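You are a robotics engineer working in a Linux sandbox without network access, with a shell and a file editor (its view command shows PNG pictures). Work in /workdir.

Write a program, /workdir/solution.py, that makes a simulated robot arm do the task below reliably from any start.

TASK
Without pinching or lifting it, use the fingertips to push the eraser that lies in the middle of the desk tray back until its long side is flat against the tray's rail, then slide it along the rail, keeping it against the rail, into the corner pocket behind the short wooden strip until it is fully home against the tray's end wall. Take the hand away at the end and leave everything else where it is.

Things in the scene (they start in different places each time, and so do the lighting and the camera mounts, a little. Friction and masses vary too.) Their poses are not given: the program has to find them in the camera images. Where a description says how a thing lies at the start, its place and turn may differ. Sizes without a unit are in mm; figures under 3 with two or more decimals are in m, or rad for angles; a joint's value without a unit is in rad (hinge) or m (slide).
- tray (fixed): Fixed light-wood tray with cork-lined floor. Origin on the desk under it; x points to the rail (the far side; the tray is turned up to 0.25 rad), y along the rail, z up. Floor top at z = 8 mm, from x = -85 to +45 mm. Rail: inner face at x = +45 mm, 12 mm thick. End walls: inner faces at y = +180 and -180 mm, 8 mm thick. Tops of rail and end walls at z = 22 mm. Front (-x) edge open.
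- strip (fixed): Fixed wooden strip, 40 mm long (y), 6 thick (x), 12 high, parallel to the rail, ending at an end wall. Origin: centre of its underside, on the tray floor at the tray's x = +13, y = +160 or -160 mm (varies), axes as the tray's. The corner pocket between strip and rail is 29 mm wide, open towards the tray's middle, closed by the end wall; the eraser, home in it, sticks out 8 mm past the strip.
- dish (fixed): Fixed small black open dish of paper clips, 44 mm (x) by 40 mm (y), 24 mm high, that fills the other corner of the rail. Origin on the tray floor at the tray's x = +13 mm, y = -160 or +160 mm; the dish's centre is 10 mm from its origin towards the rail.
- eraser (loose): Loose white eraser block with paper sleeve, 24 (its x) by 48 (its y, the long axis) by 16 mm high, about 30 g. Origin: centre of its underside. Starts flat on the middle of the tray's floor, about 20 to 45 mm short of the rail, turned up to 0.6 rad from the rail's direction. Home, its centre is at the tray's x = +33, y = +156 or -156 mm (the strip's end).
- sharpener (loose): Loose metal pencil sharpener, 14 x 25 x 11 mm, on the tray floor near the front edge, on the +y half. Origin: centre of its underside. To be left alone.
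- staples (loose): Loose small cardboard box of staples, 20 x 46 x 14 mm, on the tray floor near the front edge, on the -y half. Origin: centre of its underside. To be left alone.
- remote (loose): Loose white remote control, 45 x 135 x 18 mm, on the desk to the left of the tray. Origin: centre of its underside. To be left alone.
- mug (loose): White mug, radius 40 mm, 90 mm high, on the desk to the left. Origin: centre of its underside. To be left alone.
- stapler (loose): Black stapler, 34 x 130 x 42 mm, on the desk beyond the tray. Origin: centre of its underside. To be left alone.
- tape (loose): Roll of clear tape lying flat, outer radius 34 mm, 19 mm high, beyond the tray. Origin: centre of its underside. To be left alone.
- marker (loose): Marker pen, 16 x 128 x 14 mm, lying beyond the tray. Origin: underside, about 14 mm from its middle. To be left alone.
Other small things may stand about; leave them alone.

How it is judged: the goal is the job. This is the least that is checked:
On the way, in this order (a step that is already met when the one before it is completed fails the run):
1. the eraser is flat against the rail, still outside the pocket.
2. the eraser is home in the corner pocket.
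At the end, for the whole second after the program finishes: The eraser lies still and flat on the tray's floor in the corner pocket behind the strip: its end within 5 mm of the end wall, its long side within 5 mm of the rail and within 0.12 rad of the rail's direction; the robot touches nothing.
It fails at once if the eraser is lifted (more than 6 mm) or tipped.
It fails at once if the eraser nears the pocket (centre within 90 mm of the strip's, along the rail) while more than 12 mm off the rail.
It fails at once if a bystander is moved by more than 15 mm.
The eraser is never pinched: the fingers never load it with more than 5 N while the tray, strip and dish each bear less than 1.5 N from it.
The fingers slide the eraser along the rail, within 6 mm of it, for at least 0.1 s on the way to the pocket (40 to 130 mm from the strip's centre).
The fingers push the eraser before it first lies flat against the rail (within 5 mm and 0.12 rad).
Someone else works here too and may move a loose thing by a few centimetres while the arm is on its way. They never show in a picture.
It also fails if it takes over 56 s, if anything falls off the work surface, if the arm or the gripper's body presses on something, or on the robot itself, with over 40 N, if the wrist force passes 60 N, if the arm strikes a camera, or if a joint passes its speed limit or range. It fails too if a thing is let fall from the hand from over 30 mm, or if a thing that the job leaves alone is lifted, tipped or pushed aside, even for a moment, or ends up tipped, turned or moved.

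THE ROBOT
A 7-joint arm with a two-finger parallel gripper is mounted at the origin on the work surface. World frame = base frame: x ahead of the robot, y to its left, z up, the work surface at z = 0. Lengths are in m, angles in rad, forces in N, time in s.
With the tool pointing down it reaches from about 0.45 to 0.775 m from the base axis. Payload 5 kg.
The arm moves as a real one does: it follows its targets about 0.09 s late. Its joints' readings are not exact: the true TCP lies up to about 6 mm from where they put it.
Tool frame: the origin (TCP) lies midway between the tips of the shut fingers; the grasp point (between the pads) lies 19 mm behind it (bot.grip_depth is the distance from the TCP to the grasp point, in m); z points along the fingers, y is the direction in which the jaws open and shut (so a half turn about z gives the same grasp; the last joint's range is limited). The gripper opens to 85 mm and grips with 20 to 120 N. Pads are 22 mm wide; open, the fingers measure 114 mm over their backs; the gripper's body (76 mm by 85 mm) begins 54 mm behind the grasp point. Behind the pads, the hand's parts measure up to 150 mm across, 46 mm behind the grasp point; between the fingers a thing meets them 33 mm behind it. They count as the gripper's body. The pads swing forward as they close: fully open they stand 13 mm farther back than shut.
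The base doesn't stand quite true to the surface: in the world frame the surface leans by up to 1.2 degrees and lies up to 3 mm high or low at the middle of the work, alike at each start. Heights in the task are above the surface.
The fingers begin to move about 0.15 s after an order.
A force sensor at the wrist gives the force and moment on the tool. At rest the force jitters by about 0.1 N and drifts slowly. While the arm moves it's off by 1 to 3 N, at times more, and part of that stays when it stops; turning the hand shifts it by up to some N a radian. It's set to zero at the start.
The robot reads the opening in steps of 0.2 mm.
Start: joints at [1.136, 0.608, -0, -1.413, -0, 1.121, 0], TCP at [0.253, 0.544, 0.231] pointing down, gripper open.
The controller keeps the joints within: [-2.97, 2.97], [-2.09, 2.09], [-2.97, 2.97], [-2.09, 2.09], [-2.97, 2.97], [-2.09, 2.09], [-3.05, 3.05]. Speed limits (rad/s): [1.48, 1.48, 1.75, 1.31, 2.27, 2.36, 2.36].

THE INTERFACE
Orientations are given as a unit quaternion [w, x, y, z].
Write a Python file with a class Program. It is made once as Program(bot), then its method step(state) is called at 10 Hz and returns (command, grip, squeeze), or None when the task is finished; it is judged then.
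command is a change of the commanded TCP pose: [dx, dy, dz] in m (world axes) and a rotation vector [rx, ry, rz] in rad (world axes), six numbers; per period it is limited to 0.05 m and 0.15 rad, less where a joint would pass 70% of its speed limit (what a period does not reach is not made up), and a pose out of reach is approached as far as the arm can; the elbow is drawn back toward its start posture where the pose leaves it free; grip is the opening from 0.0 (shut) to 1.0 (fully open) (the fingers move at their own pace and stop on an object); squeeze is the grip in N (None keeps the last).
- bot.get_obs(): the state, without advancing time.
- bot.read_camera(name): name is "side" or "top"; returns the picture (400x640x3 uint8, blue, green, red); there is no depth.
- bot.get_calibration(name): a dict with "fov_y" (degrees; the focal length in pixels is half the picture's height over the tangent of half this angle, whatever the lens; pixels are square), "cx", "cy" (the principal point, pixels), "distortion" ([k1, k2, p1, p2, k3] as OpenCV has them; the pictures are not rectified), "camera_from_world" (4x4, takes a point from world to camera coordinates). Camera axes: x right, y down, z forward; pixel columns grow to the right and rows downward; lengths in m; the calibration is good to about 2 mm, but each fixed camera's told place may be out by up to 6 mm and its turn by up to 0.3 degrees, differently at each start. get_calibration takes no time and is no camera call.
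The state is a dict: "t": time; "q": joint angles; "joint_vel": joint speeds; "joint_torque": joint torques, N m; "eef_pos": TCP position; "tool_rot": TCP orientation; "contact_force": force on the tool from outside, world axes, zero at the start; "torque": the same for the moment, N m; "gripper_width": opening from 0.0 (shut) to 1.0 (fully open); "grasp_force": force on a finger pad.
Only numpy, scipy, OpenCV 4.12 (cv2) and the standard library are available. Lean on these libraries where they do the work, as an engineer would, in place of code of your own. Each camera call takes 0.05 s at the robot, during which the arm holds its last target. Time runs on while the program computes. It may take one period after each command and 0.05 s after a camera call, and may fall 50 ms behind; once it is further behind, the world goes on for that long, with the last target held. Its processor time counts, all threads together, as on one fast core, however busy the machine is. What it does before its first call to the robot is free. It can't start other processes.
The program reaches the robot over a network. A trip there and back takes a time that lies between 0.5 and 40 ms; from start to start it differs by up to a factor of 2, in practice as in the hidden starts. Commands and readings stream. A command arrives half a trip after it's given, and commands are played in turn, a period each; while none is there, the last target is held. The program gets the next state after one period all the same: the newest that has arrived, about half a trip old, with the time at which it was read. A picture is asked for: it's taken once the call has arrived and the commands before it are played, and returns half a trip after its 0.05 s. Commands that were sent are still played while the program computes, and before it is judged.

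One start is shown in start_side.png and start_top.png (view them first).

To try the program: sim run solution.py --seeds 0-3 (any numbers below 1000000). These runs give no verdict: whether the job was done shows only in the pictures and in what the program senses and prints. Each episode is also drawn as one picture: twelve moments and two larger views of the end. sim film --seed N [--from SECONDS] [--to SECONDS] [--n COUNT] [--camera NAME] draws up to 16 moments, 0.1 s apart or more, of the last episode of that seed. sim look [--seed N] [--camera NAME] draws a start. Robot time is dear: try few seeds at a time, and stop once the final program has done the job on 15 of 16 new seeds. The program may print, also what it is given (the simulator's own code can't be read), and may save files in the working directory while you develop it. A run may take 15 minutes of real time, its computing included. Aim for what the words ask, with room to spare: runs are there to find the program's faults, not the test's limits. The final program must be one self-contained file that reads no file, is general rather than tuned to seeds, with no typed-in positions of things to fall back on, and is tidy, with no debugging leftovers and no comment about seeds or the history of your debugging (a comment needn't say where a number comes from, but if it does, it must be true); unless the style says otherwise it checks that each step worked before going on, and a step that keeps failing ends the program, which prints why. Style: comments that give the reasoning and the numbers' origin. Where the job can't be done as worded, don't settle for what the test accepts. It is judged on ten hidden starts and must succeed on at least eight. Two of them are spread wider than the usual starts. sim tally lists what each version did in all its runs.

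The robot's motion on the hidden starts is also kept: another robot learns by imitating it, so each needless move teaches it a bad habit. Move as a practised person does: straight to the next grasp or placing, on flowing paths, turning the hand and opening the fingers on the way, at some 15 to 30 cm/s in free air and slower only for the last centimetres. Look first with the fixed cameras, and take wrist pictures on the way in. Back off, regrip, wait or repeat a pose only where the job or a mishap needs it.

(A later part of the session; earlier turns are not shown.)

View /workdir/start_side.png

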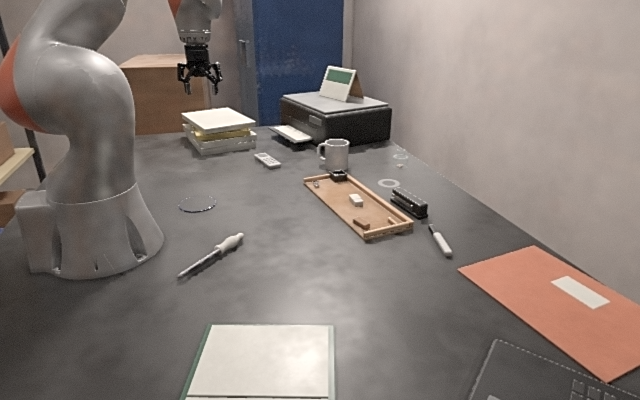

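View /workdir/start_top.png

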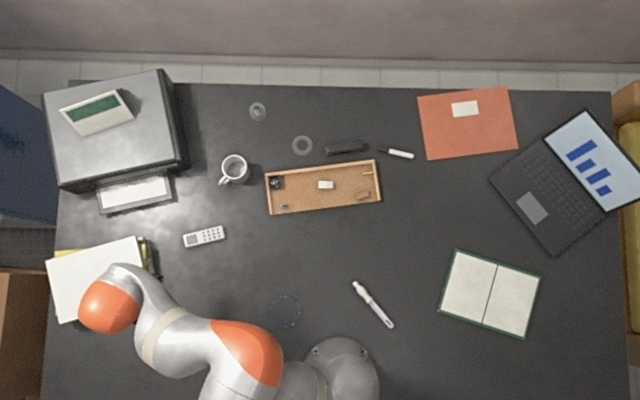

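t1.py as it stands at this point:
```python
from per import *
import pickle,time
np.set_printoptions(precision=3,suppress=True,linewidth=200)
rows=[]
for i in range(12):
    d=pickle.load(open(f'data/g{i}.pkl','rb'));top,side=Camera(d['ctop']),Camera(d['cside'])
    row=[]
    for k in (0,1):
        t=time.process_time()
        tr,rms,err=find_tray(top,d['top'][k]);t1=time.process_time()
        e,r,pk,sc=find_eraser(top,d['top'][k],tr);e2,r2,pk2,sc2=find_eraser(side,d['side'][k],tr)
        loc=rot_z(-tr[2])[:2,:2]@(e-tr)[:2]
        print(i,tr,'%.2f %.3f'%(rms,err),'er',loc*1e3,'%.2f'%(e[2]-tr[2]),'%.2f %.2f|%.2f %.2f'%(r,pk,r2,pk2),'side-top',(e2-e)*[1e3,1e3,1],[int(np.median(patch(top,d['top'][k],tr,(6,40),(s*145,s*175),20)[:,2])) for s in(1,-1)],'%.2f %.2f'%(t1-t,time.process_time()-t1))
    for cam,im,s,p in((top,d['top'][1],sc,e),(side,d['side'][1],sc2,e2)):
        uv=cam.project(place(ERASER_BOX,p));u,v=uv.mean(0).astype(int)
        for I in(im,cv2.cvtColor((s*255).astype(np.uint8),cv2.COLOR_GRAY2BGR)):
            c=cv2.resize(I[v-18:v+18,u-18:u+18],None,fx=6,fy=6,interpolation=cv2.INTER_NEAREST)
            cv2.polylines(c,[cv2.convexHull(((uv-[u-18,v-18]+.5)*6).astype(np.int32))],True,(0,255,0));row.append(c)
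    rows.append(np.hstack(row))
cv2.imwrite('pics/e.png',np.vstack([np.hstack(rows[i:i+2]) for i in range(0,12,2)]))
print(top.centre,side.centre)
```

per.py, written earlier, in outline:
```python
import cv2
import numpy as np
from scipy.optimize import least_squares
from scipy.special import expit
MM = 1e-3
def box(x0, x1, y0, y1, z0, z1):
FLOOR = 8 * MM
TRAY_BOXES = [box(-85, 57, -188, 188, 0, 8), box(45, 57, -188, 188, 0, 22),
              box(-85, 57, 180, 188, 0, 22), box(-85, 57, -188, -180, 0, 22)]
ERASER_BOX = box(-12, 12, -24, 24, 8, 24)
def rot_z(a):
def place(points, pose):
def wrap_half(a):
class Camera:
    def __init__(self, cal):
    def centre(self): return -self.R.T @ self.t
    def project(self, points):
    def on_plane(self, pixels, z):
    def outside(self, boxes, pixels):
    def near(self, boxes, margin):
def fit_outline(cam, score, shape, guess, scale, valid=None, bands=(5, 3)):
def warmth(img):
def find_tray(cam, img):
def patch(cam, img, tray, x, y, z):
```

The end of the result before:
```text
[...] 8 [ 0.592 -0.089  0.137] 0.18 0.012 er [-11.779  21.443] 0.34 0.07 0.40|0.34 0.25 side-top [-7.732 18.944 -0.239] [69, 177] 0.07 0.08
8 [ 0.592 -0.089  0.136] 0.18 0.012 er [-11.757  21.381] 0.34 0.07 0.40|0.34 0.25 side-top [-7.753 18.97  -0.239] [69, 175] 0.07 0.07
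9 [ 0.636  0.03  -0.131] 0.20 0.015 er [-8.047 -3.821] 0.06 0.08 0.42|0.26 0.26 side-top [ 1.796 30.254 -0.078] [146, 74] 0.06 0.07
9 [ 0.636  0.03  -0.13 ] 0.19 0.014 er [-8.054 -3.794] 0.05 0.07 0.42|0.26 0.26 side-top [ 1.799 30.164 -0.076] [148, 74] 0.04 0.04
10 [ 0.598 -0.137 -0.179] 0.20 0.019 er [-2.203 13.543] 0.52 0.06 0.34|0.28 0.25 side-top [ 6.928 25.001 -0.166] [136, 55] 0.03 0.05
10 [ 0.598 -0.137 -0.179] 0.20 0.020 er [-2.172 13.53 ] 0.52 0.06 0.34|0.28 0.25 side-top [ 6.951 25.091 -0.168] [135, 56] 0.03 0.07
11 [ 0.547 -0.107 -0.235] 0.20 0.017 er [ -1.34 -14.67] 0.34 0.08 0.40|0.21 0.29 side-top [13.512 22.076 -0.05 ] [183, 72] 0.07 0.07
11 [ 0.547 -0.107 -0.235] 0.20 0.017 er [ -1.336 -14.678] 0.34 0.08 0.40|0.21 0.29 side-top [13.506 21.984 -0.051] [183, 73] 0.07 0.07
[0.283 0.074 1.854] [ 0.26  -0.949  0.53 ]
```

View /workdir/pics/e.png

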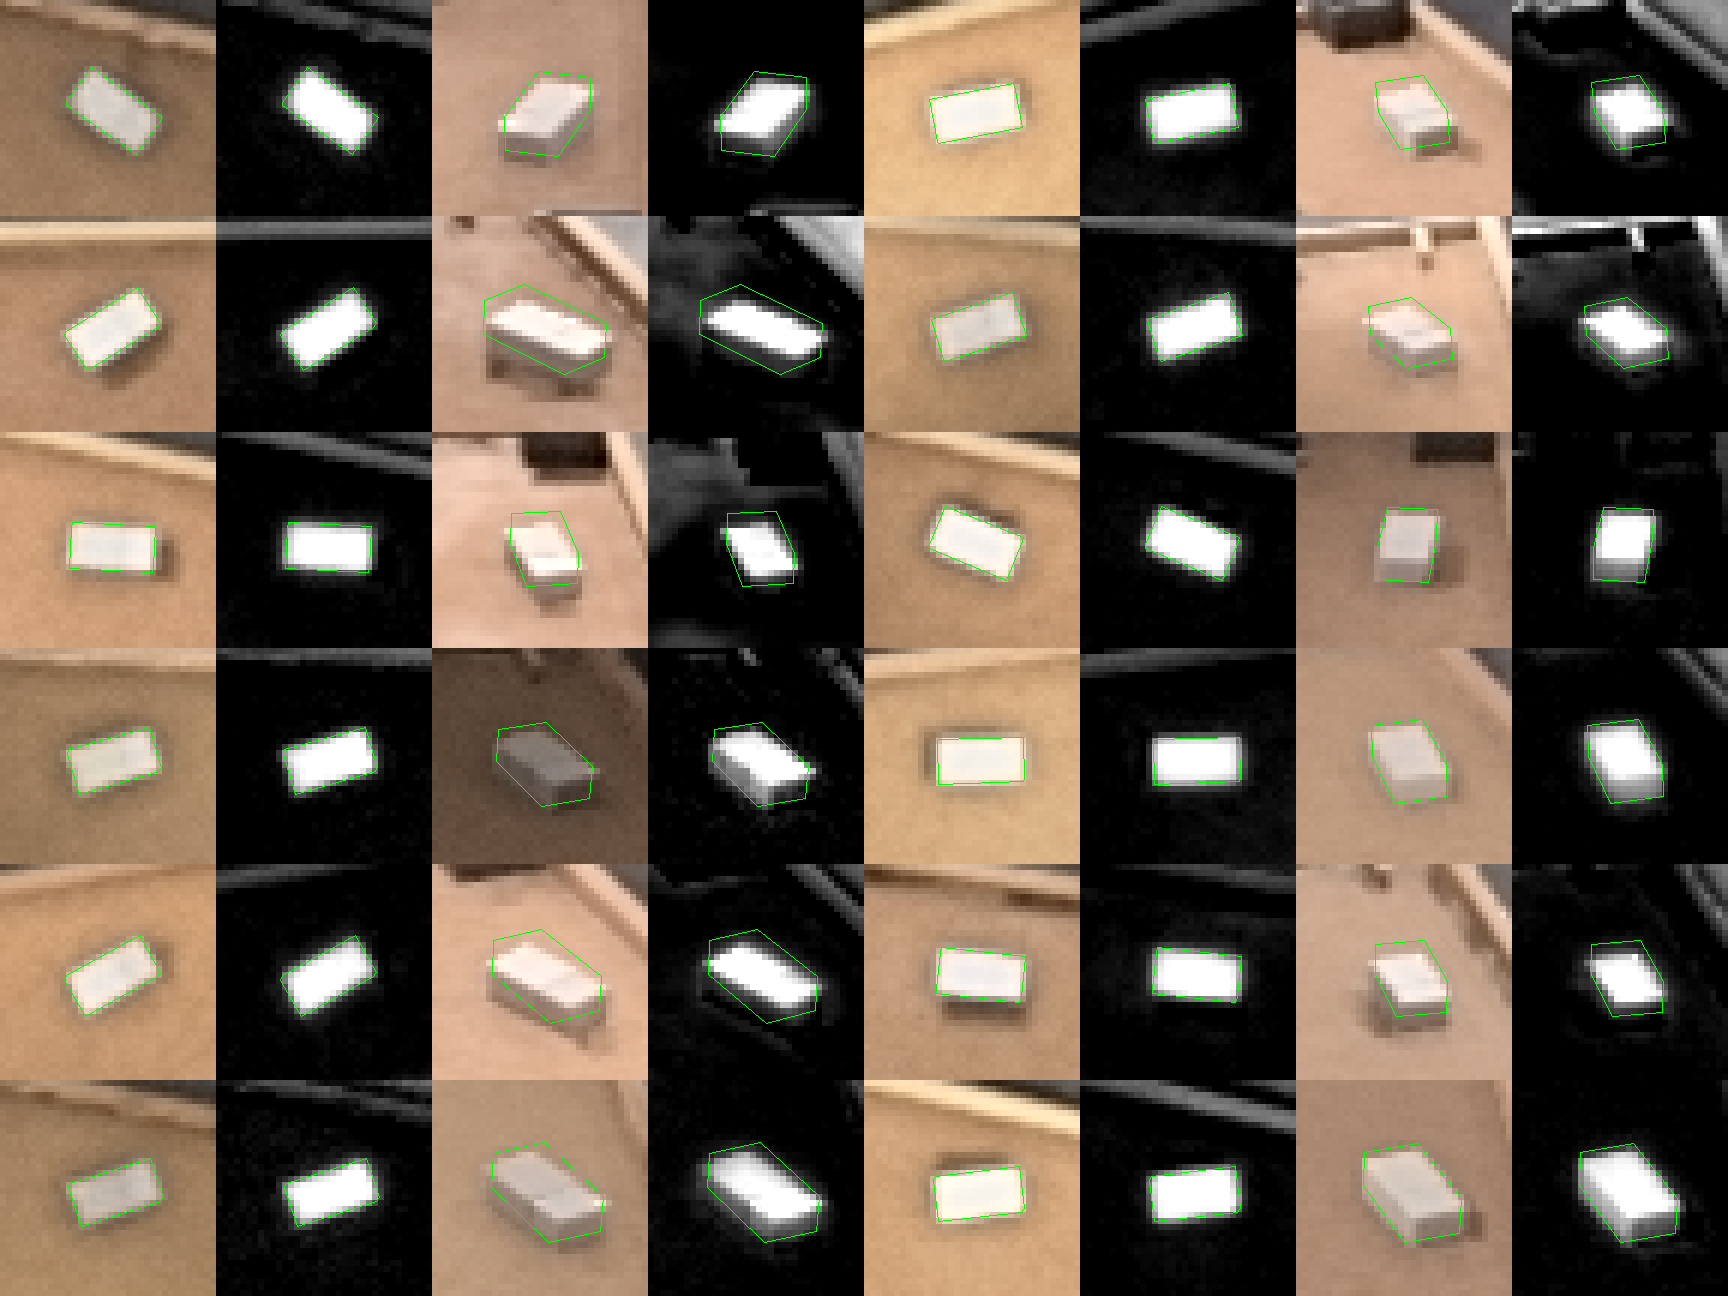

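```bash
cd /workdir; cat >> per.py <<'E'

def cover(cam, shapes, px, blur):
    best = np.inf
    uv = cam.project(np.concatenate(shapes)); k=0
    for s in shapes:
        corners = uv[k:k+len(s)]; k+=len(s)
        hull = corners[cv2.convexHull(corners.astype(np.float32), returnPoints=False)[:, 0]]
        edge = np.roll(hull, -1, 0) - hull
        normal = edge[:, ::-1] * [1, -1] / (np.hypot(*edge.T)[:, None] + 1e-9)
        best = np.minimum(best, (normal @ px.T - (normal * hull).sum(1)[:, None]).max(0))
    return expit(-best/blur)

def find_eraser(cam, img, tray, guess=None, hand=None):
    region = np.zeros(img.shape[:2], np.uint8)
    cv2.fillConvexPoly(region, cv2.convexHull(np.rint(cam.project(place(box(-78, 42, -105, 105, 16, 16), tray))).astype(np.int32)), 1)
    cork = np.median(img[region > 0], 0)
    f = img.astype(np.float32)
    white = f[..., 0] - f[..., 2] * cork[0] / cork[2]
    sm = cv2.GaussianBlur(white, (0, 0), 2) * region
    _, peak, _, uv = cv2.minMaxLoc(sm)
    c = cam.on_plane([uv], 0.024)[0]
    score = white / peak
    def res(p, px, blur):
        b = place(ERASER_BOX, p)
        top = cover(cam, [b[1::2]], px, blur)
        A = np.c_[top, cover(cam, [b], px, blur) - top, np.ones(len(px))]
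        seen = score[px[:, 1], px[:, 0]]
        return A @ np.linalg.solve(A.T@A + np.diag([0,1,0]), A.T@seen + [0,.4,0]) - seen
    px = cam.near(place(ERASER_BOX,[c[0], c[1], tray[2]]), 6)
    yaw = min(tray[2] + np.linspace(-1.5, 1.5, 13), key=lambda a: np.sum(res([c[0], c[1], a], px, .7) ** 2))
    p = np.array([c[0],c[1],yaw]); sc=np.array([.003,.003,.1])
    for band,blur in((4,.6),(3,.4)):
        b=place([ERASER_BOX],p);px=cam.near(b,band);px=px[cam.outside(b,px)<band]
        fit=least_squares(lambda d:res(p+d*sc,px,blur),np.zeros(3),method='lm',max_nfev=40,xtol=1e-3,ftol=1e-3)
        p=p+fit.x*sc
    return p, np.sqrt(np.mean(fit.fun**2)), peak/cork[2], np.clip(score,0,1)
E
python3 t1.py | awk 'NR%2'
cat > t2.py <<'E'
from per import *
import pickle
L=[]
for i in range(6):
    d=pickle.load(open(f'data/g{i}.pkl','rb'));cam=Camera(d['ctop']);im=d['top'][0]
    tr,_,_=find_tray(cam,im);u,v=cam.project(place([[-.014,0,0]],tr))[0].astype(int)
    c=cv2.resize(im[v-40:v+40,u-70:u+70],None,fx=6,fy=6,interpolation=cv2.INTER_CUBIC)
    for b in TRAY_BOXES[:1]+[q[1::2] for q in TRAY_BOXES[1:]]:
        cv2.polylines(c,[cv2.convexHull(((cam.project(place(b,tr))-[u-70,v-40]+.5)*6).astype(np.int32))],True,(0,255,0))
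    L.append(c)
cv2.imwrite('pics/t.png',np.vstack([np.hstack(L[i:i+2]) for i in range(0,6,2)]))
E
python3 t2.py
cat per.py > probe.py; cat >> probe.py <<'E'
from scipy.spatial.transform import Rotation as Rot
import pickle,os
class Program:
    def __init__(s,bot):
        s.bot=bot;s.g=s.run();s.log=[];s.pics=[];s.grip=0.2
    def step(s,st):
        s.st=st;r=next(s.g,None)
        if r is None:
            pickle.dump((s.log,s.pics,s.cal,s.tray,s.er),open('data/p%d.pkl'%len([f for f in os.listdir('data') if f[0]=='p']),'wb'));return None
        s.log.append((st,s.cmd.copy(),s.tag));return r,s.grip,20
    def to(s,p,yaw):
        d=np.r_[p-s.cmd,0,0,yaw-s.yaw];s.cmd=np.array(p);s.yaw=yaw;return d
    def line(s,p,yaw,n):
        a,y=s.cmd.copy(),s.yaw
        for i in range(1,n+1):
            u=i/n;u=u*u*(3-2*u);yield s.to(a+(p-a)*u,y+(yaw-y)*u)
    def wait(s,n):
        for i in range(n):yield np.zeros(6)
    def pic(s): s.pics.append((s.bot.read_camera('side'),s.bot.read_camera('top'),s.bot.get_obs()))
    def touch(s,d,v):
        f0=s.st['contact_force'].copy()
        for i in range(80):
            if -(s.st['contact_force']-f0)@d>5:break
            yield s.to(s.cmd+d*v*.1,s.yaw)
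        yield from s.wait(5)
    def run(s):
        b=s.bot;s.cal={n:b.get_calibration(n) for n in('top','side')};top=Camera(s.cal['top']);s.pic();im=s.pics[0][1]
        s.tray=tr=find_tray(top,im)[0];s.er=e=find_eraser(top,im,tr)[0]
        s.cmd=s.st['eef_pos'].copy();R=Rot.from_quat(np.roll(s.st['tool_rot'],-1)).as_matrix();s.yaw=np.arctan2(R[1,0],R[0,0])
        s.tag='go';p=place([-.045,0,.16],e)
        yield from s.line(p,e[2],30)
        s.pic();p[2]=.04;yield from s.line(p,e[2],8);yield from s.wait(3);s.pic()
        s.tag='touch';yield from s.touch(np.array([0,0,-1.]),.015);s.pic()
        s.tag='up';yield from s.line(s.cmd+[0,0,.007],s.yaw,3);yield from s.wait(3);s.pic()
        s.tag='push';yield from s.line(place([-.022,0,s.cmd[2]],e),s.yaw,6)
        l=rot_z(-tr[2])@np.r_[(e-tr)[:2],0]
        yield from s.line(place([-.003,l[1],s.cmd[2]],tr),tr[2],8);s.pic()
        s.tag='rail';yield from s.touch(rot_z(tr[2])[:,0],.015);s.pic()
        s.tag='back';yield from s.line(s.cmd-.015*rot_z(tr[2])[:,0],s.yaw,4);s.grip=0;yield from s.wait(6);s.pic()
        yield from s.line(s.cmd+[0,0,.1],s.yaw,8)
E
sim run probe.py --seeds 4-5
```

View /workdir/pics/t.png

```text
0 [ 0.45   0.046 -0.248] 0.20 0.011 er [  0.755 -28.631] -0.38 0.07 0.45|0.11 0.26 side-top [-4.401  0.186  0.012] [127, 61] 0.09 0.12
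1 [0.446 0.161 0.225] 0.19 0.016 er [-6.458 18.464] -0.06 0.07 0.36|0.14 0.24 side-top [  4.695 -20.356  -0.071] [83, 185] 0.07 0.13
2 [ 0.593 -0.072  0.043] 0.21 0.016 er [-6.454  3.86 ] 0.54 0.07 0.45|0.13 0.28 side-top [-0.759  6.222 -0.03 ] [151, 56] 0.07 0.11
3 [ 0.44   0.156 -0.111] 0.19 0.013 er [-6.149 26.692] 0.41 0.06 0.39|0.11 0.25 side-top [-0.823 12.559  0.011] [201, 62] 0.06 0.12
4 [ 0.624  0.048 -0.203] 0.19 0.018 er [-5.655 11.533] 0.15 0.06 0.39|0.13 0.24 side-top [-3.935 12.518 -0.02 ] [66, 172] 0.07 0.11
5 [ 0.532  0.055 -0.217] 0.20 0.017 er [-5.923 20.378] -0.16 0.06 0.46|0.08 0.32 side-top [2.194 4.993 0.007] [66, 175] 0.06 0.07
6 [ 0.604 -0.045 -0.061] 0.20 0.016 er [-12.179  28.982] 0.35 0.05 0.37|0.13 0.31 side-top [ 5.219 18.089 -0.029] [130, 83] 0.06 0.13
7 [0.47  0.061 0.143] 0.20 0.019 er [ -9.149 -16.885] -0.09 0.06 0.37|0.07 0.25 side-top [-1.346 -1.8   -0.009] [80, 192] 0.07 0.09
8 [ 0.592 -0.089  0.137] 0.18 0.012 er [-12.393  21.794] 0.35 0.06 0.40|0.10 0.25 side-top [-11.737   4.395  -0.051] [69, 177] 0.07 0.08
9 [ 0.636  0.03  -0.131] 0.20 0.015 er [-8.835 -3.853] 0.06 0.07 0.42|0.10 0.26 side-top [-3.931 12.836 -0.035] [146, 74] 0.04 0.07
10 [ 0.598 -0.137 -0.179] 0.20 0.019 er [-2.975 13.802] 0.52 0.06 0.34|0.11 0.25 side-top [ 4.101 15.68  -0.025] [136, 55] 0.04 0.07
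11 [ 0.547 -0.107 -0.235] 0.20 0.017 er [ -1.288 -14.667] 0.34 0.07 0.40|0.11 0.29 side-top [12.164 16.696 -0.007] [183, 72] 0.04 0.07
[0.283 0.074 1.854] [ 0.26  -0.949  0.53 ]
seed 4: stopped at 6.47 s: the force at the wrist passed 60 N (6.47 s)
  peaks (forces smoothed over 0.04 s; joint_speed as a share of its limit): {'wrist_N': 65.25, 'joint_speed': 0.27}
seed 5: stopped at 6.57 s: the force at the wrist passed 60 N (6.57 s)
  peaks (forces smoothed over 0.04 s; joint_speed as a share of its limit): {'wrist_N': 62.03, 'joint_speed': 0.33}
seed 4 drawn, picture: /workdir/pics/film_14_4.png
seed 5 drawn, picture: /workdir/pics/film_14_5.png
2 run
```

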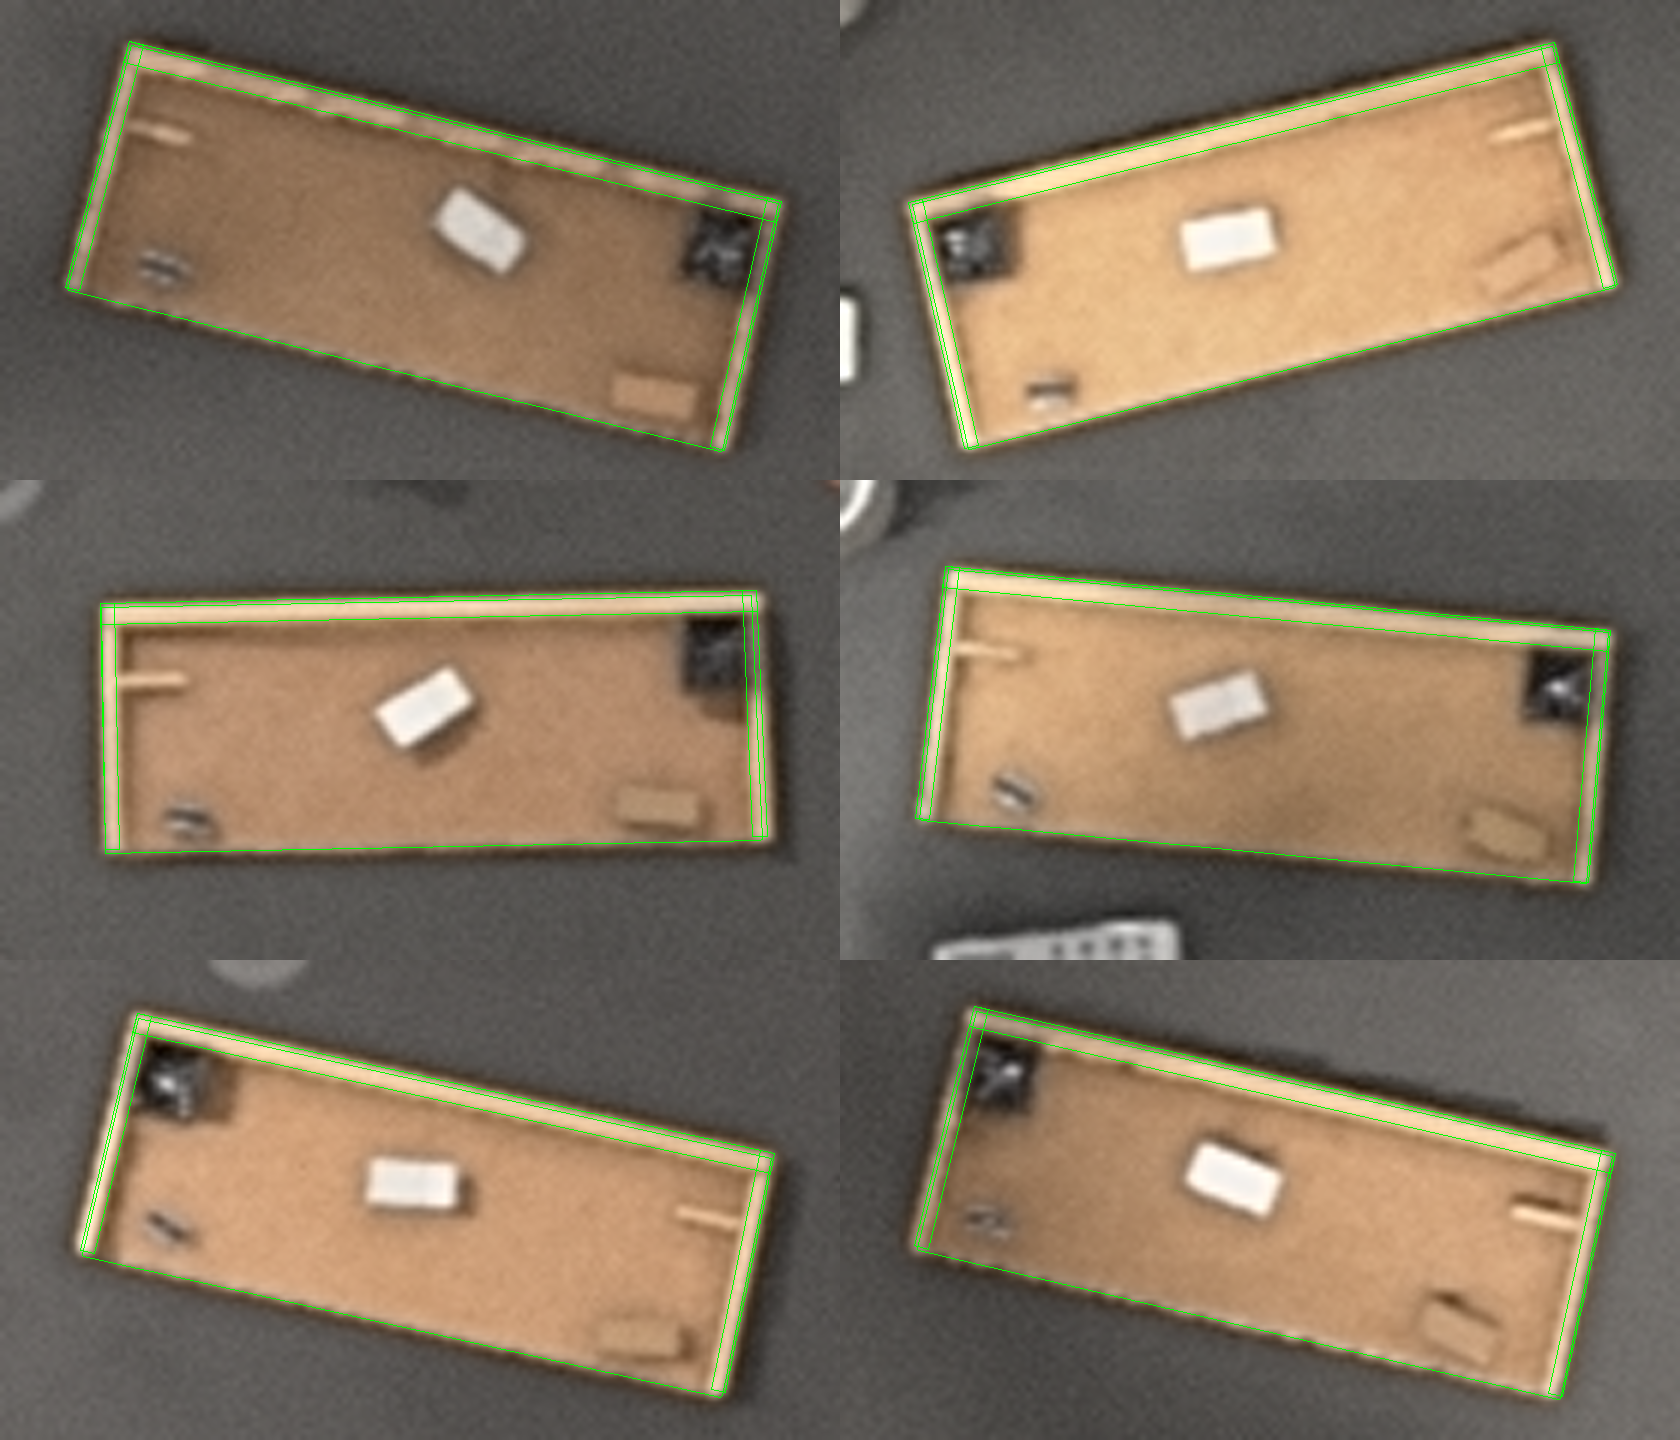

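View /workdir/pics/film_14_4.png

```bash
cd /workdir; python3 - <<'E'
s=open('probe.py').read()
s=s.replace("""            if -(s.st['contact_force']-f0)@d>5:break""","""            if -(s.st['contact_force']-f0)@d>3:break""").replace("range(80)","range(150)")
s=s.replace("np.array([0,0,-1.]),.015","np.array([0,0,-1.]),.005").replace("[:,0],.015)","[:,0],.008)").replace("p[2]=.04","p[2]=.025")
s=s.replace("        s.log.append(","        if s.tag!='go':print(s.tag,'%.2f'%st['t'],np.round(s.cmd*1e3,1),np.round(st['eef_pos']*1e3,1),np.round(st['contact_force'],1),'%.3f'%st['gripper_width'],file=open('log.txt','a'))\n        s.log.append(")
open('probe.py','w').write(s)
E
rm -f log.txt; sim run probe.py --seeds 4; cat log.txt
```

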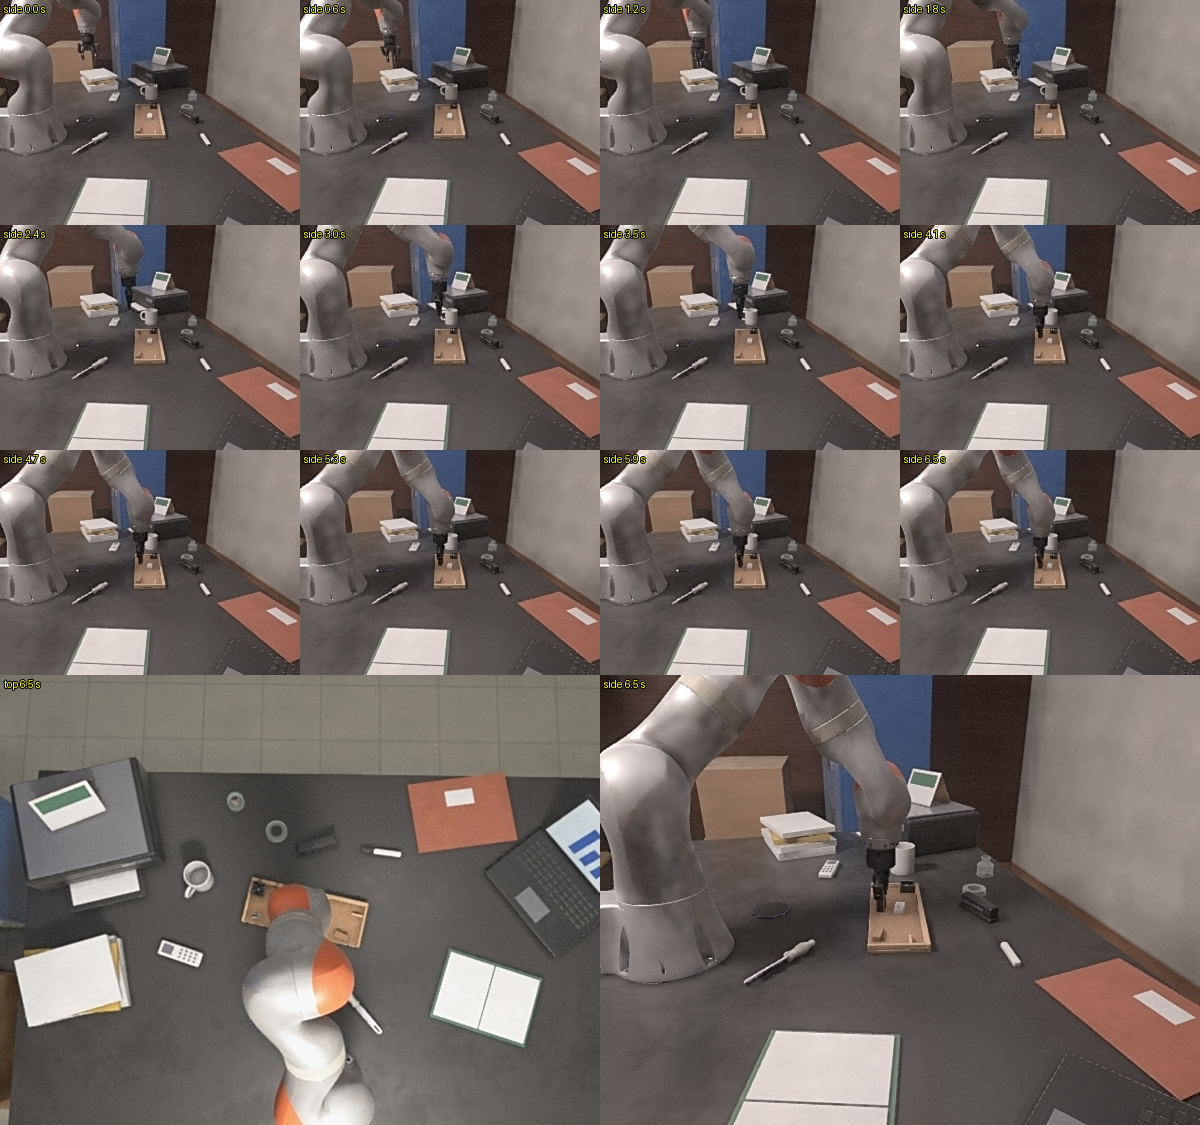

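```text
seed 4: ran (16.1 s)
  peaks (forces smoothed over 0.04 s; joint_speed as a share of its limit): {'wrist_N': 38.69, 'joint_speed': 0.31}
seed 4 drawn, picture: /workdir/pics/film_15_4.png
1 run
touch 4.38 [489.3  93.3  24.5] [489.3  93.3  25. ] [0.5 0.7 0.3] 0.199
touch 4.62 [489.3  93.3  24. ] [489.3  93.4  24.9] [ 0.4  0.5 -0. ] 0.199
touch 4.72 [489.3  93.3  23.5] [489.3  93.3  24.5] [0.6 0.6 0.1] 0.199
touch 4.83 [489.3  93.3  23. ] [489.3  93.3  24. ] [0.7 0.5 0.3] 0.199
touch 4.92 [489.3  93.3  22.5] [489.3  93.3  23.5] [0.7 0.7 0.3] 0.199
touch 5.03 [489.3  93.3  22. ] [489.3  93.3  23. ] [ 0.5  1.1 -0.1] 0.199
touch 5.12 [489.3  93.3  21.5] [489.3  93.3  22.5] [ 0.4  1.1 -0.2] 0.199
touch 5.22 [489.3  93.3  21. ] [489.3  93.3  22. ] [0.8 1.  0. ] 0.199
touch 5.33 [489.3  93.3  20.5] [489.3  93.3  21.5] [0.4 1.  0.2] 0.199
touch 5.42 [489.3  93.3  20. ] [489.3  93.3  21. ] [0.3 1.1 0.1] 0.199
touch 5.53 [489.3  93.3  19.5] [489.3  93.3  20.5] [0.5 0.8 0.1] 0.199
touch 5.62 [489.3  93.3  19. ] [489.3  93.3  20. ] [0.5 1.  0.1] 0.199
touch 5.72 [489.3  93.3  18.5] [489.3  93.3  19.5] [0.5 0.9 0.3] 0.199
touch 5.83 [489.3  93.3  18. ] [489.3  93.3  19. ] [0.5 0.8 0.1] 0.199
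touch 5.92 [489.3  93.3  17.5] [489.3  93.3  18.5] [ 0.3  0.6 -0. ] 0.199
touch 6.03 [489.3  93.3  17. ] [489.3  93.3  18. ] [0.3 0.8 0.1] 0.199
touch 6.12 [489.3  93.3  16.5] [489.3  93.3  17.5] [ 0.4  0.7 -0.3] 0.199
touch 6.22 [489.3  93.3  16. ] [489.3  93.3  17. ] [0.7 1.  0.3] 0.199
touch 6.33 [489.3  93.3  15.5] [489.3  93.3  16.5] [0.4 0.5 0.1] 0.199
touch 6.42 [489.3  93.3  15. ] [489.3  93.3  16. ] [ 0.2  0.5 -0. ] 0.199
touch 6.53 [489.3  93.3  14.5] [489.3  93.3  15.5] [0.4 0.5 0.2] 0.199
touch 6.62 [489.3  93.3  14. ] [489.3  93.3  15. ] [0.4 0.6 0.5] 0.199
touch 6.72 [489.3  93.3  13.5] [489.3  93.3  14.5] [0.7 0.5 0.2] 0.199
touch 6.83 [489.3  93.3  13. ] [489.3  93.3  14. ] [0.6 0.7 0.4] 0.199
touch 6.92 [489.3  93.3  13. ] [489.3  93.3  13.7] [-3.9 -0.3 22.4] 0.199
touch 7.03 [489.3  93.3  13. ] [489.4  93.3  13.6] [-8.  -1.1 37.6] 0.199
touch 7.12 [489.3  93.3  13. ] [489.4  93.3  13.6] [-8.  -1.3 37.8] 0.199
touch 7.22 [489.3  93.3  13. ] [489.4  93.3  13.6] [-8.2 -1.3 37.8] 0.199
touch 7.33 [489.3  93.3  13. ] [489.4  93.3  13.6] [-7.9 -1.2 37.8] 0.199
up 7.42 [489.3  93.3  14.8] [489.4  93.3  13.6] [-8.2 -1.5 37.8] 0.199
up 7.67 [489.3  93.3  18.2] [489.4  93.3  13.8] [-3.3 -1.5 13.5] 0.199
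up 7.78 [489.3  93.3  20. ] [489.3  93.3  15.1] [ 0.5  0.3 -0.8] 0.199
up 7.88 [489.3  93.3  20. ] [489.3  93.3  17.9] [1.1 0.9 0.1] 0.199
up 7.97 [489.3  93.3  20. ] [489.4  93.3  19.7] [ 0.4  1.2 -0. ] 0.199
up 8.07 [489.3  93.3  20. ] [489.3  93.3  20. ] [ 0.4  1.  -0.2] 0.199
push 8.18 [490.9  92.7  20. ] [489.3  93.3  20. ] [ 0.2  1.1 -0.2] 0.199
push 8.43 [494.9  91.1  20. ] [489.5  93.3  20. ] [-0.2  1.4 -0.2] 0.199
push 8.53 [500.   89.1  20. ] [491.2  92.6  20. ] [-0.5  0.9 -0.6] 0.199
push 8.62 [505.1  87.   20. ] [495.   91.1  20. ] [-0.   0.5 -0.1] 0.199
push 8.72 [509.1  85.4  20. ] [499.9  89.1  20. ] [0.2 1.  0.1] 0.199
push 8.82 [510.7  84.8  20. ] [504.9  87.1  20. ] [ 0.5  0.5 -0.2] 0.199
push 8.93 [511.7  84.4  20. ] [508.7  85.6  20. ] [0.7 0.6 0.3] 0.199
push 9.03 [514.3  83.4  20. ] [510.6  84.9  20. ] [ 0.3  1.  -0.1] 0.199
push 9.12 [518.1  82.   20. ] [511.9  84.4  20. ] [0.  0.7 0.5] 0.199
push 9.22 [522.3  80.4  20. ] [514.4  83.4  20. ] [0.7 0.5 0.6] 0.199
push 9.32 [526.6  78.8  20. ] [518.1  82.1  20. ] [0.1 0.9 0.8] 0.199
push 9.43 [530.3  77.4  20. ] [522.2  80.5  20. ] [0.3 1.3 0.3] 0.199
push 9.53 [533.   76.4  20. ] [526.4  78.9  20. ] [0.7 0.5 0.3] 0.199
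push 9.62 [534.  76.  20.] [530.1  77.5  20. ] [0.8 0.5 0.5] 0.199
rail 9.72 [534.7  75.9  20. ] [532.7  76.5  20. ] [ 0.4  0.7 -0.2] 0.199
rail 9.97 [535.5  75.7  20. ] [534.1  76.   20. ] [0.2 0.6 0.3] 0.199
rail 10.07 [536.3  75.5  20. ] [534.7  75.9  20. ] [0.1 0.8 0. ] 0.199
rail 10.18 [537.1  75.4  20. ] [535.5  75.7  20. ] [0.1 0.6 0.3] 0.199
rail 10.28 [537.9  75.2  20. ] [536.3  75.5  20. ] [-0.4  1.   0.2] 0.199
rail 10.38 [538.7  75.   20. ] [537.1  75.4  20. ] [-0.1  0.7  0. ] 0.199
rail 10.47 [539.4  74.8  20. ] [537.9  75.2  20. ] [-0.3  0.7  0.4] 0.199
rail 10.57 [540.2  74.7  20. ] [538.6  75.   20. ] [-0.   0.9  0.4] 0.199
rail 10.68 [541.   74.5  20. ] [539.4  74.8  20. ] [0.4 0.7 0.2] 0.199
rail 10.78 [541.8  74.3  20. ] [540.2  74.7  20. ] [-0.1  0.5  0.1] 0.199
rail 10.88 [542.6  74.1  20. ] [541.   74.5  20. ] [-0.1  0.8  0.1] 0.199
rail 10.97 [543.3  74.   20. ] [541.8  74.3  20. ] [ 0.2  1.  -0. ] 0.199
rail 11.07 [544.1  73.8  20. ] [542.5  74.1  20. ] [0.3 0.9 0.3] 0.199
rail 11.18 [544.9  73.6  20. ] [543.3  74.   20. ] [0.2 0.9 0.2] 0.199
rail 11.28 [545.7  73.5  20. ] [544.1  73.8  20. ] [-0.2  1.   0.6] 0.199
rail 11.38 [546.5  73.3  20. ] [544.9  73.6  20. ] [-0.4  1.2  0.4] 0.199
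rail 11.47 [547.2  73.1  20. ] [545.7  73.5  20. ] [0.2 1.1 0.3] 0.199
rail 11.57 [548.   72.9  20. ] [546.4  73.3  20. ] [-0.1  0.8 -0.2] 0.199
rail 11.68 [548.8  72.8  20. ] [547.2  73.1  20. ] [ 0.4  0.8 -0.1] 0.199
rail 11.78 [549.6  72.6  20. ] [548.   72.9  20. ] [ 0.4  0.9 -0.2] 0.199
rail 11.88 [550.4  72.4  20. ] [548.8  72.8  20. ] [-0.   0.4  0.3] 0.199
rail 11.97 [551.2  72.2  20. ] [549.6  72.6  20. ] [ 0.7  0.9 -0.1] 0.199
rail 12.07 [551.9  72.1  20. ] [550.4  72.4  20. ] [0.3 0.8 0.2] 0.199
rail 12.18 [551.9  72.1  20. ] [550.9  72.3  20. ] [-5.1  2.5  4.2] 0.199
rail 12.28 [551.9  72.1  20. ] [551.   72.3  19.9] [-10.5   3.5   9.2] 0.199
rail 12.38 [551.9  72.1  20. ] [551.   72.3  19.9] [-11.2   3.3   9.5] 0.199
rail 12.47 [551.9  72.1  20. ] [551.   72.3  19.9] [-11.1   3.5   9.7] 0.199
rail 12.57 [551.9  72.1  20. ] [551.   72.3  19.9] [-10.7   3.7   9.8] 0.199
back 12.68 [549.6  72.6  20. ] [551.   72.3  19.9] [-11.    3.7   9.4] 0.199
back 12.93 [544.6  73.7  20. ] [550.9  72.4  19.9] [-4.6  2.6  5.3] 0.199
back 13.03 [539.6  74.8  20. ] [549.2  72.7  20. ] [1.  0.6 0.2] 0.199
back 13.12 [537.3  75.3  20. ] [544.7  73.7  20. ] [ 0.7  0.7 -0.3] 0.199
back 13.22 [537.3  75.3  20. ] [540.1  74.7  20. ] [-0.1  0.6 -0.3] 0.199
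back 13.32 [537.3  75.3  20. ] [537.7  75.2  20. ] [-0.2  1.1  0.5] 0.199
back 13.43 [537.3  75.3  20. ] [537.3  75.3  20. ] [ 0.6  1.1 -0. ] 0.170
back 13.53 [537.3  75.3  20. ] [537.3  75.3  20. ] [0.5 0.8 0.2] 0.010
back 13.62 [537.3  75.3  20. ] [537.3  75.3  20. ] [0.6 1.  0.1] 0.000
back 13.72 [537.3  75.3  20. ] [537.3  75.3  20. ] [0.4 0.9 0.3] 0.000
back 13.82 [537.3  75.3  24.3] [537.3  75.3  20. ] [0.3 0.9 0.1] 0.000
back 14.07 [537.3  75.3  35.6] [537.2  75.3  20.6] [ 0.9  1.2 -1. ] 0.000
back 14.18 [537.3  75.3  51.6] [537.1  75.3  25.3] [ 0.7  1.  -1.5] 0.000
back 14.28 [537.3  75.3  70. ] [537.2  75.3  36.1] [-0.2  0.5 -1.4] 0.000
back 14.38 [537.3  75.3  88.4] [537.3  75.3  51.7] [ 0.1  0.5 -0.3] 0.000
back 14.47 [537.3  75.3 104.4] [537.4  75.3  69.7] [ 0.3 -0.3  1.3] 0.000
back 14.57 [537.3  75.3 115.7] [537.4  75.3  87.7] [0.2 0.7 1. ] 0.000
back 14.68 [537.3  75.3 120. ] [537.5  75.3 103.4] [-0.1  1.2  0.8] 0.000
```

```bash
cd /workdir; cat > t3.py <<'E'
from per import *
import pickle,sys
from scipy.spatial.transform import Rotation as Rot
log,pics,cal,tr,e=pickle.load(open(sys.argv[1],'rb'));cam=Camera(cal['side']);L=[]
u,v=cam.project([e[0],e[1],.035])[0].astype(int)
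for im,_,o in pics[2:8]:
    c=cv2.resize(im[v-35:v+25,u-35:u+25],None,fx=10,fy=10,interpolation=cv2.INTER_CUBIC)
    R=Rot.from_quat(np.roll(o['tool_rot'],-1)).as_matrix();g=o['gripper_width']*42.5
    for s in(1,-1):
        b=box(-11,11,s*g,s*(g+7),-37,0)@R.T+o['eef_pos']
        cv2.polylines(c,[cv2.convexHull(((cam.project(b)-[u-35,v-35]+.5)*10).astype(np.int32))],True,(0,255,0))
    L.append(c)
cv2.imwrite('pics/t.png',np.vstack([np.hstack(L[i:i+3]) for i in range(0,6,3)]))
E
python3 t3.py data/p0.pkl
```

View /workdir/pics/t.png

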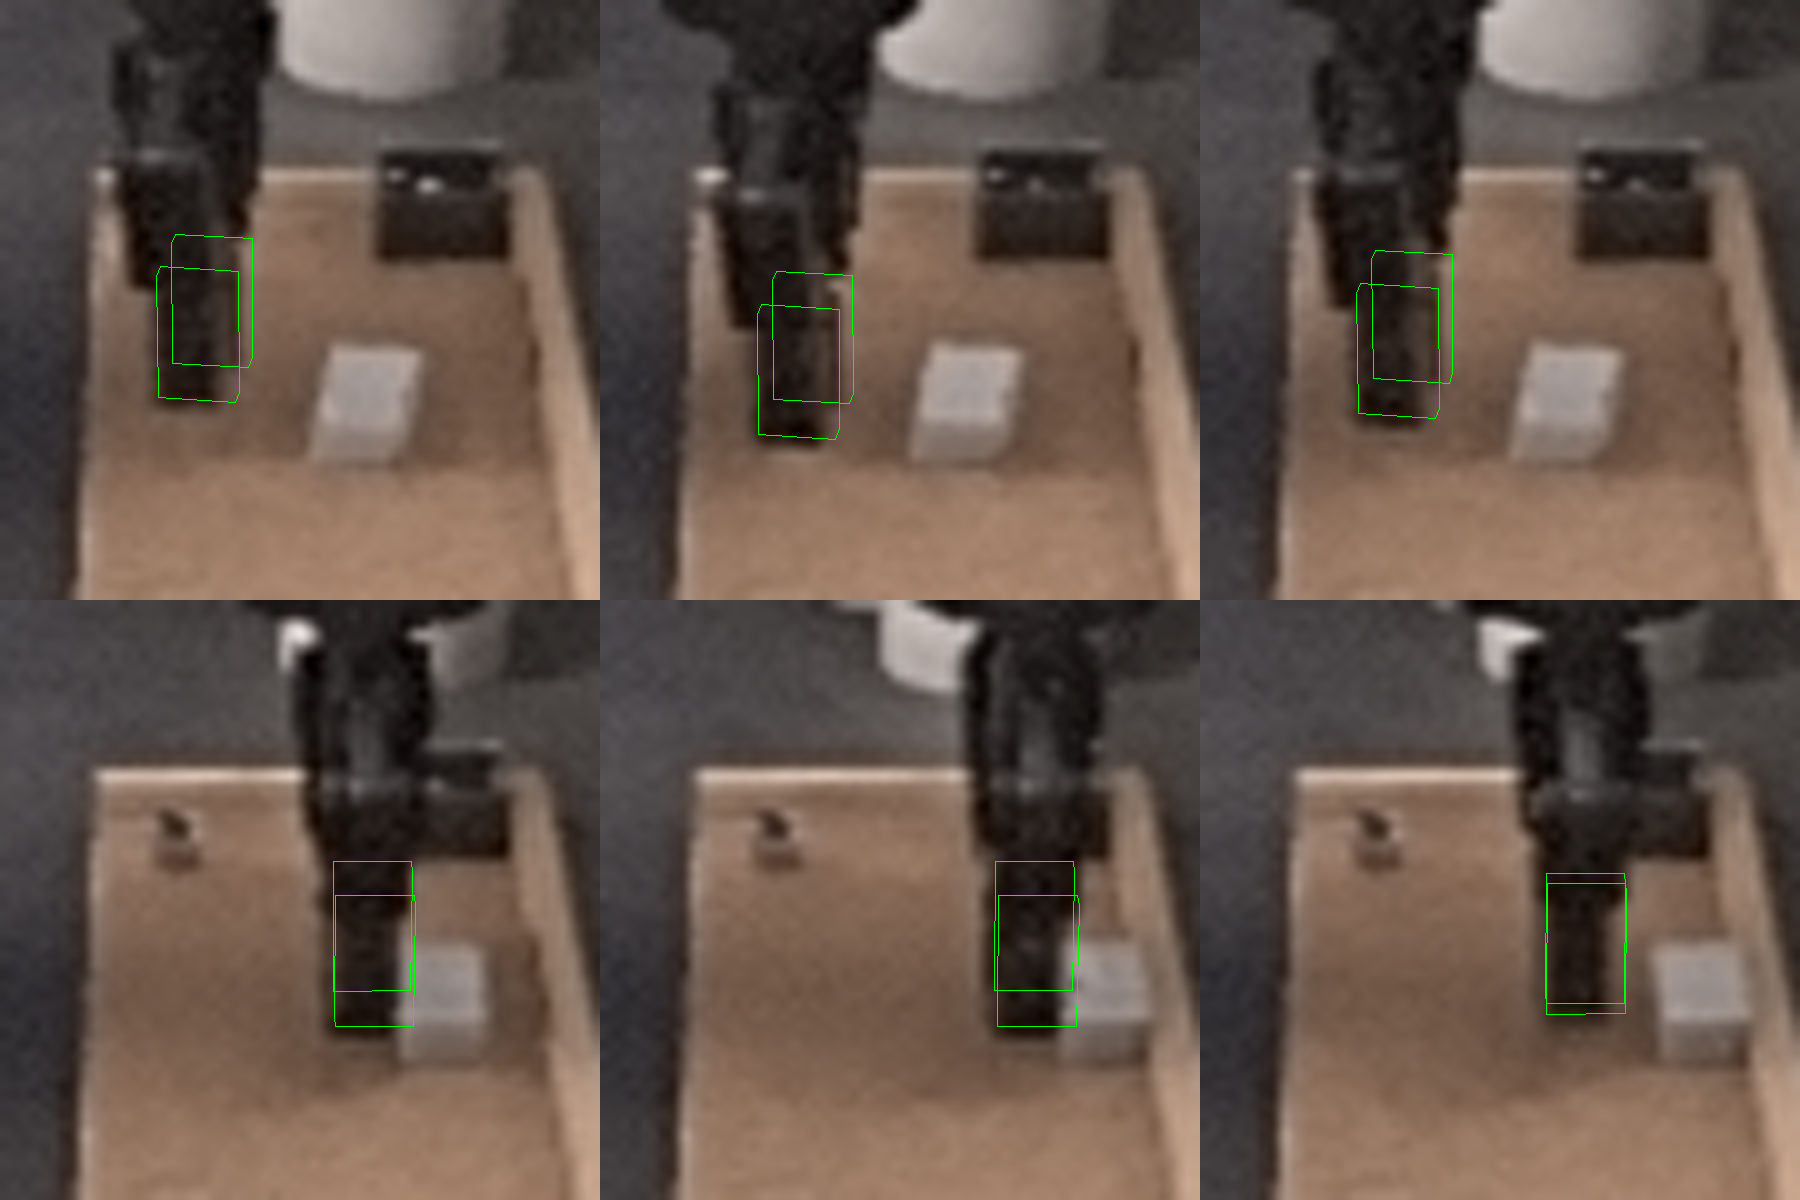

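```bash
cd /workdir; python3 - <<'E'
s=open('probe.py').read()
s=s[:s.index("        s.tag='go';p=")]
s=s.replace("        if s.tag!='go':print","        if 0:print").replace("        yield from s.wait(5)\n","        s.hits.append((s.st['eef_pos'].copy(),s.st['contact_force']-f0));yield s.to(s.cmd-d*.008,s.yaw)\n").replace("s.log=[]","s.log=[];s.hits=[]")
s=s.replace("s.tray,s.er),open('data/p%d.pkl'%len([f for f in os.listdir('data') if f[0]=='p'])","s.tray,s.er,s.hits),open('data/s%d.pkl'%int(s.tray[0]*1e5)")
s+='''        s.tag='go';p=place([-.045,0,.14],e)
        for i,c in enumerate(s.line(p,e[2],30)):
            yield c
            if i%5==4:s.pics.append((b.read_camera('side'),None,b.get_obs()))
        p[2]=.07;yield from s.line(p,e[2],6);yield from s.wait(3);s.pic()
        p[2]=.045;yield from s.line(p,e[2],4);yield from s.wait(3);s.pic()
        e=find_eraser(Camera(s.cal['side']),s.pics[-1][0],tr)[0]
        for k,(p,yaw) in enumerate(((place([-.045,0,.045],e),e[2]),(place([.015,.105,.045],tr),tr[2]),(place([.015,-.105,.045],tr),tr[2]))):
            yield from s.line(p,yaw,10 if k else 3);p[2]=.021;yield from s.line(p,yaw,5);yield from s.wait(3);s.pic()
            yield from s.touch(np.array([0,0,-1.]),.004)
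            p[2]=.045;yield from s.line(p,yaw,4)
'''
open('survey.py','w').write(s)
E
sim run survey.py --seeds 0-9 | grep -v drawn; cat > t4.py <<'E'
from per import *
import pickle,glob
np.set_printoptions(precision=1,suppress=True,linewidth=200)
A=[];Z=[]
for f in sorted(glob.glob('data/s*.pkl')):
    log,pics,cal,tr,e,hits=pickle.load(open(f,'rb'));cam=Camera(cal['side'])
    print(f,[ (p*1e3) for p,F in hits],[round(F[2]) for p,F in hits])
    for p,F in hits:A.append([p[0]-.55,p[1],1]);Z.append(p[2]+F[2]*1e-5)
    es=[find_eraser(cam,p[0],tr)[0] for p in pics[:10]]
    print('   moved',np.array([np.linalg.norm((x-es[0])[:2])*1e3 for x in es]),(es[-1]-es[0])*[1e3,1e3,57])
A=np.array(A);Z=np.array(Z);c=np.linalg.lstsq(A,Z)[0];print(c*1e3);print(((Z-A@c)*1e3).reshape(-1,3))
E
python3 t4.py
```

```text
seed 0: ran (19.27 s)
  peaks (forces smoothed over 0.04 s; joint_speed as a share of its limit): {'wrist_N': 26.77, 'joint_speed': 0.44}
seed 1: ran (18.72 s, 0.05 s of it while the program computed)
  peaks (forces smoothed over 0.04 s; joint_speed as a share of its limit): {'wrist_N': 31.57, 'joint_speed': 0.45}
seed 2: ran (18.14 s)
  peaks (forces smoothed over 0.04 s; joint_speed as a share of its limit): {'wrist_N': 18.34, 'joint_speed': 0.43}
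seed 3: ran (17.61 s)
  peaks (forces smoothed over 0.04 s; joint_speed as a share of its limit): {'wrist_N': 16.6, 'joint_speed': 0.65}
seed 4: ran (18.77 s)
  peaks (forces smoothed over 0.04 s; joint_speed as a share of its limit): {'wrist_N': 21.8, 'joint_speed': 0.38}
seed 5: ran (19.92 s)
  peaks (forces smoothed over 0.04 s; joint_speed as a share of its limit): {'wrist_N': 25.37, 'joint_speed': 0.42}
seed 6: ran (17.59 s)
  peaks (forces smoothed over 0.04 s; joint_speed as a share of its limit): {'wrist_N': 14.02, 'joint_speed': 0.38}
seed 7: ran (17.6 s)
  peaks (forces smoothed over 0.04 s; joint_speed as a share of its limit): {'wrist_N': 14.12, 'joint_speed': 0.43}
seed 8: ran (19.12 s)
  peaks (forces smoothed over 0.04 s; joint_speed as a share of its limit): {'wrist_N': 22.97, 'joint_speed': 0.45}
seed 9: ran (17.56 s)
  peaks (forces smoothed over 0.04 s; joint_speed as a share of its limit): {'wrist_N': 10.11, 'joint_speed': 0.51}
10 run
data/s44034.pkl [array([393.4, 182.2,  12.3]), array([466.9, 258.6,  13.1]), array([443.6,  49.9,  13.4])] [22, 12, 10]
   moved [0.  0.1 0.3 0.2 1.3 1.5 1.6 1.8 1.9 1.7] [ 0.2 -1.6 -2.3]
data/s44574.pkl [array([396.6, 154.3,  12.4]), array([437.5, 265.7,  17.7]), array([483.8,  61.8,  13.9])] [28, 3, 11]
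   moved [0.  0.  0.1 0.2 0.2 0.4 0.1 3.7 2.9 3.5] [-0.1  3.5  4.6]
data/s44982.pkl [array([406.9,  45.6,  12.9]), array([494.3, 144.7,  13.7]), array([442.7, -58.8,  13.9])] [17, 10, 25]
   moved [0.  0.4 0.3 0.6 0.5 0.1 0.1 1.7 0.6 0.4] [ 0.2  0.3 -0.4]
data/s47031.pkl [array([417.9,  38. ,  13.1]), array([470.2, 167.4,  13.4]), array([500.2, -40.4,  14.6])] [21, 6, 6]
   moved [0.  0.  0.1 0.2 0.1 0.1 0.1 1.2 3.7 1.8] [ 1.5  1.1 -3.6]
data/s53249.pkl [array([491.3,  97.3,  13.8]), array([569.8, 154.8,  14.6]), array([524.5, -50.3,  14.8])] [7, 6, 19]
   moved [0.  0.  0.7 0.1 0.2 0.1 0.1 0.5 0.2 1. ] [ 0.3  1.  -1.3]
data/s59176.pkl [array([524.9, -75.5,  15. ]), array([592.4,  16.8,  15.4]), array([ 620.9, -191.3,   17. ])] [9, 7, 5]
   moved [0.  0.2 0.3 0.6 0.2 0.3 0.4 0.4 6.5 1. ] [-0.2  1.  -0. ]
data/s59270.pkl [array([552.5, -50.2,  15.2]), array([603.2,  33.7,  15.5]), array([ 612.3, -176.1,   16.7])] [15, 9, 10]
   moved [ 0.   0.   0.   0.1  0.   0.2  0.3  0.2 11.5  1.9] [ 1.4 -1.3 -5.3]
data/s60387.pkl [array([555.7,  -9.4,  15.1]), array([625.3,  58.7,  15.6]), array([ 612.4, -151. ,   16.6])] [10, 13, 6]
   moved [0.  0.1 0.4 0.6 0.1 0.4 0.  0.1 0.7 3.5] [ 2.1 -2.9 -5.8]
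data/s62379.pkl [array([571.8,  75.8,  14.8]), array([659.6, 148.2,  15.7]), array([617.4, -57.5,  16. ])] [16, 13, 14]
   moved [0.  0.3 0.2 0.1 0.1 0.1 0.1 0.4 0.3 0.1] [ 0. -0. -0.]
data/s63631.pkl [array([578.3,  43.2,  15.1]), array([664.9, 131.7,  15.9]), array([637.5, -76.5,  16.4])] [10, 7, 13]
   moved [0.  0.  0.1 0.2 0.6 0.7 0.1 0.6 0.8 0.8] [ 0.1 -0.8  0.2]
[11.2 -1.9 15.2]
[[-0.5 -0.6 -0.4]
 [-0.5  4.3 -0.3]
 [-0.4 -0.5  0. ]
 [-0.3 -0.5 -0. ]
 [-0.4 -0.4  0. ]
 [ 0.1 -0.1  0.7]
 [-0.  -0.1  0.6]
 [-0.1 -0.2  0.5]
 [-0.3 -0.3  0.1]
 [-0.2 -0.3  0.2]]
```

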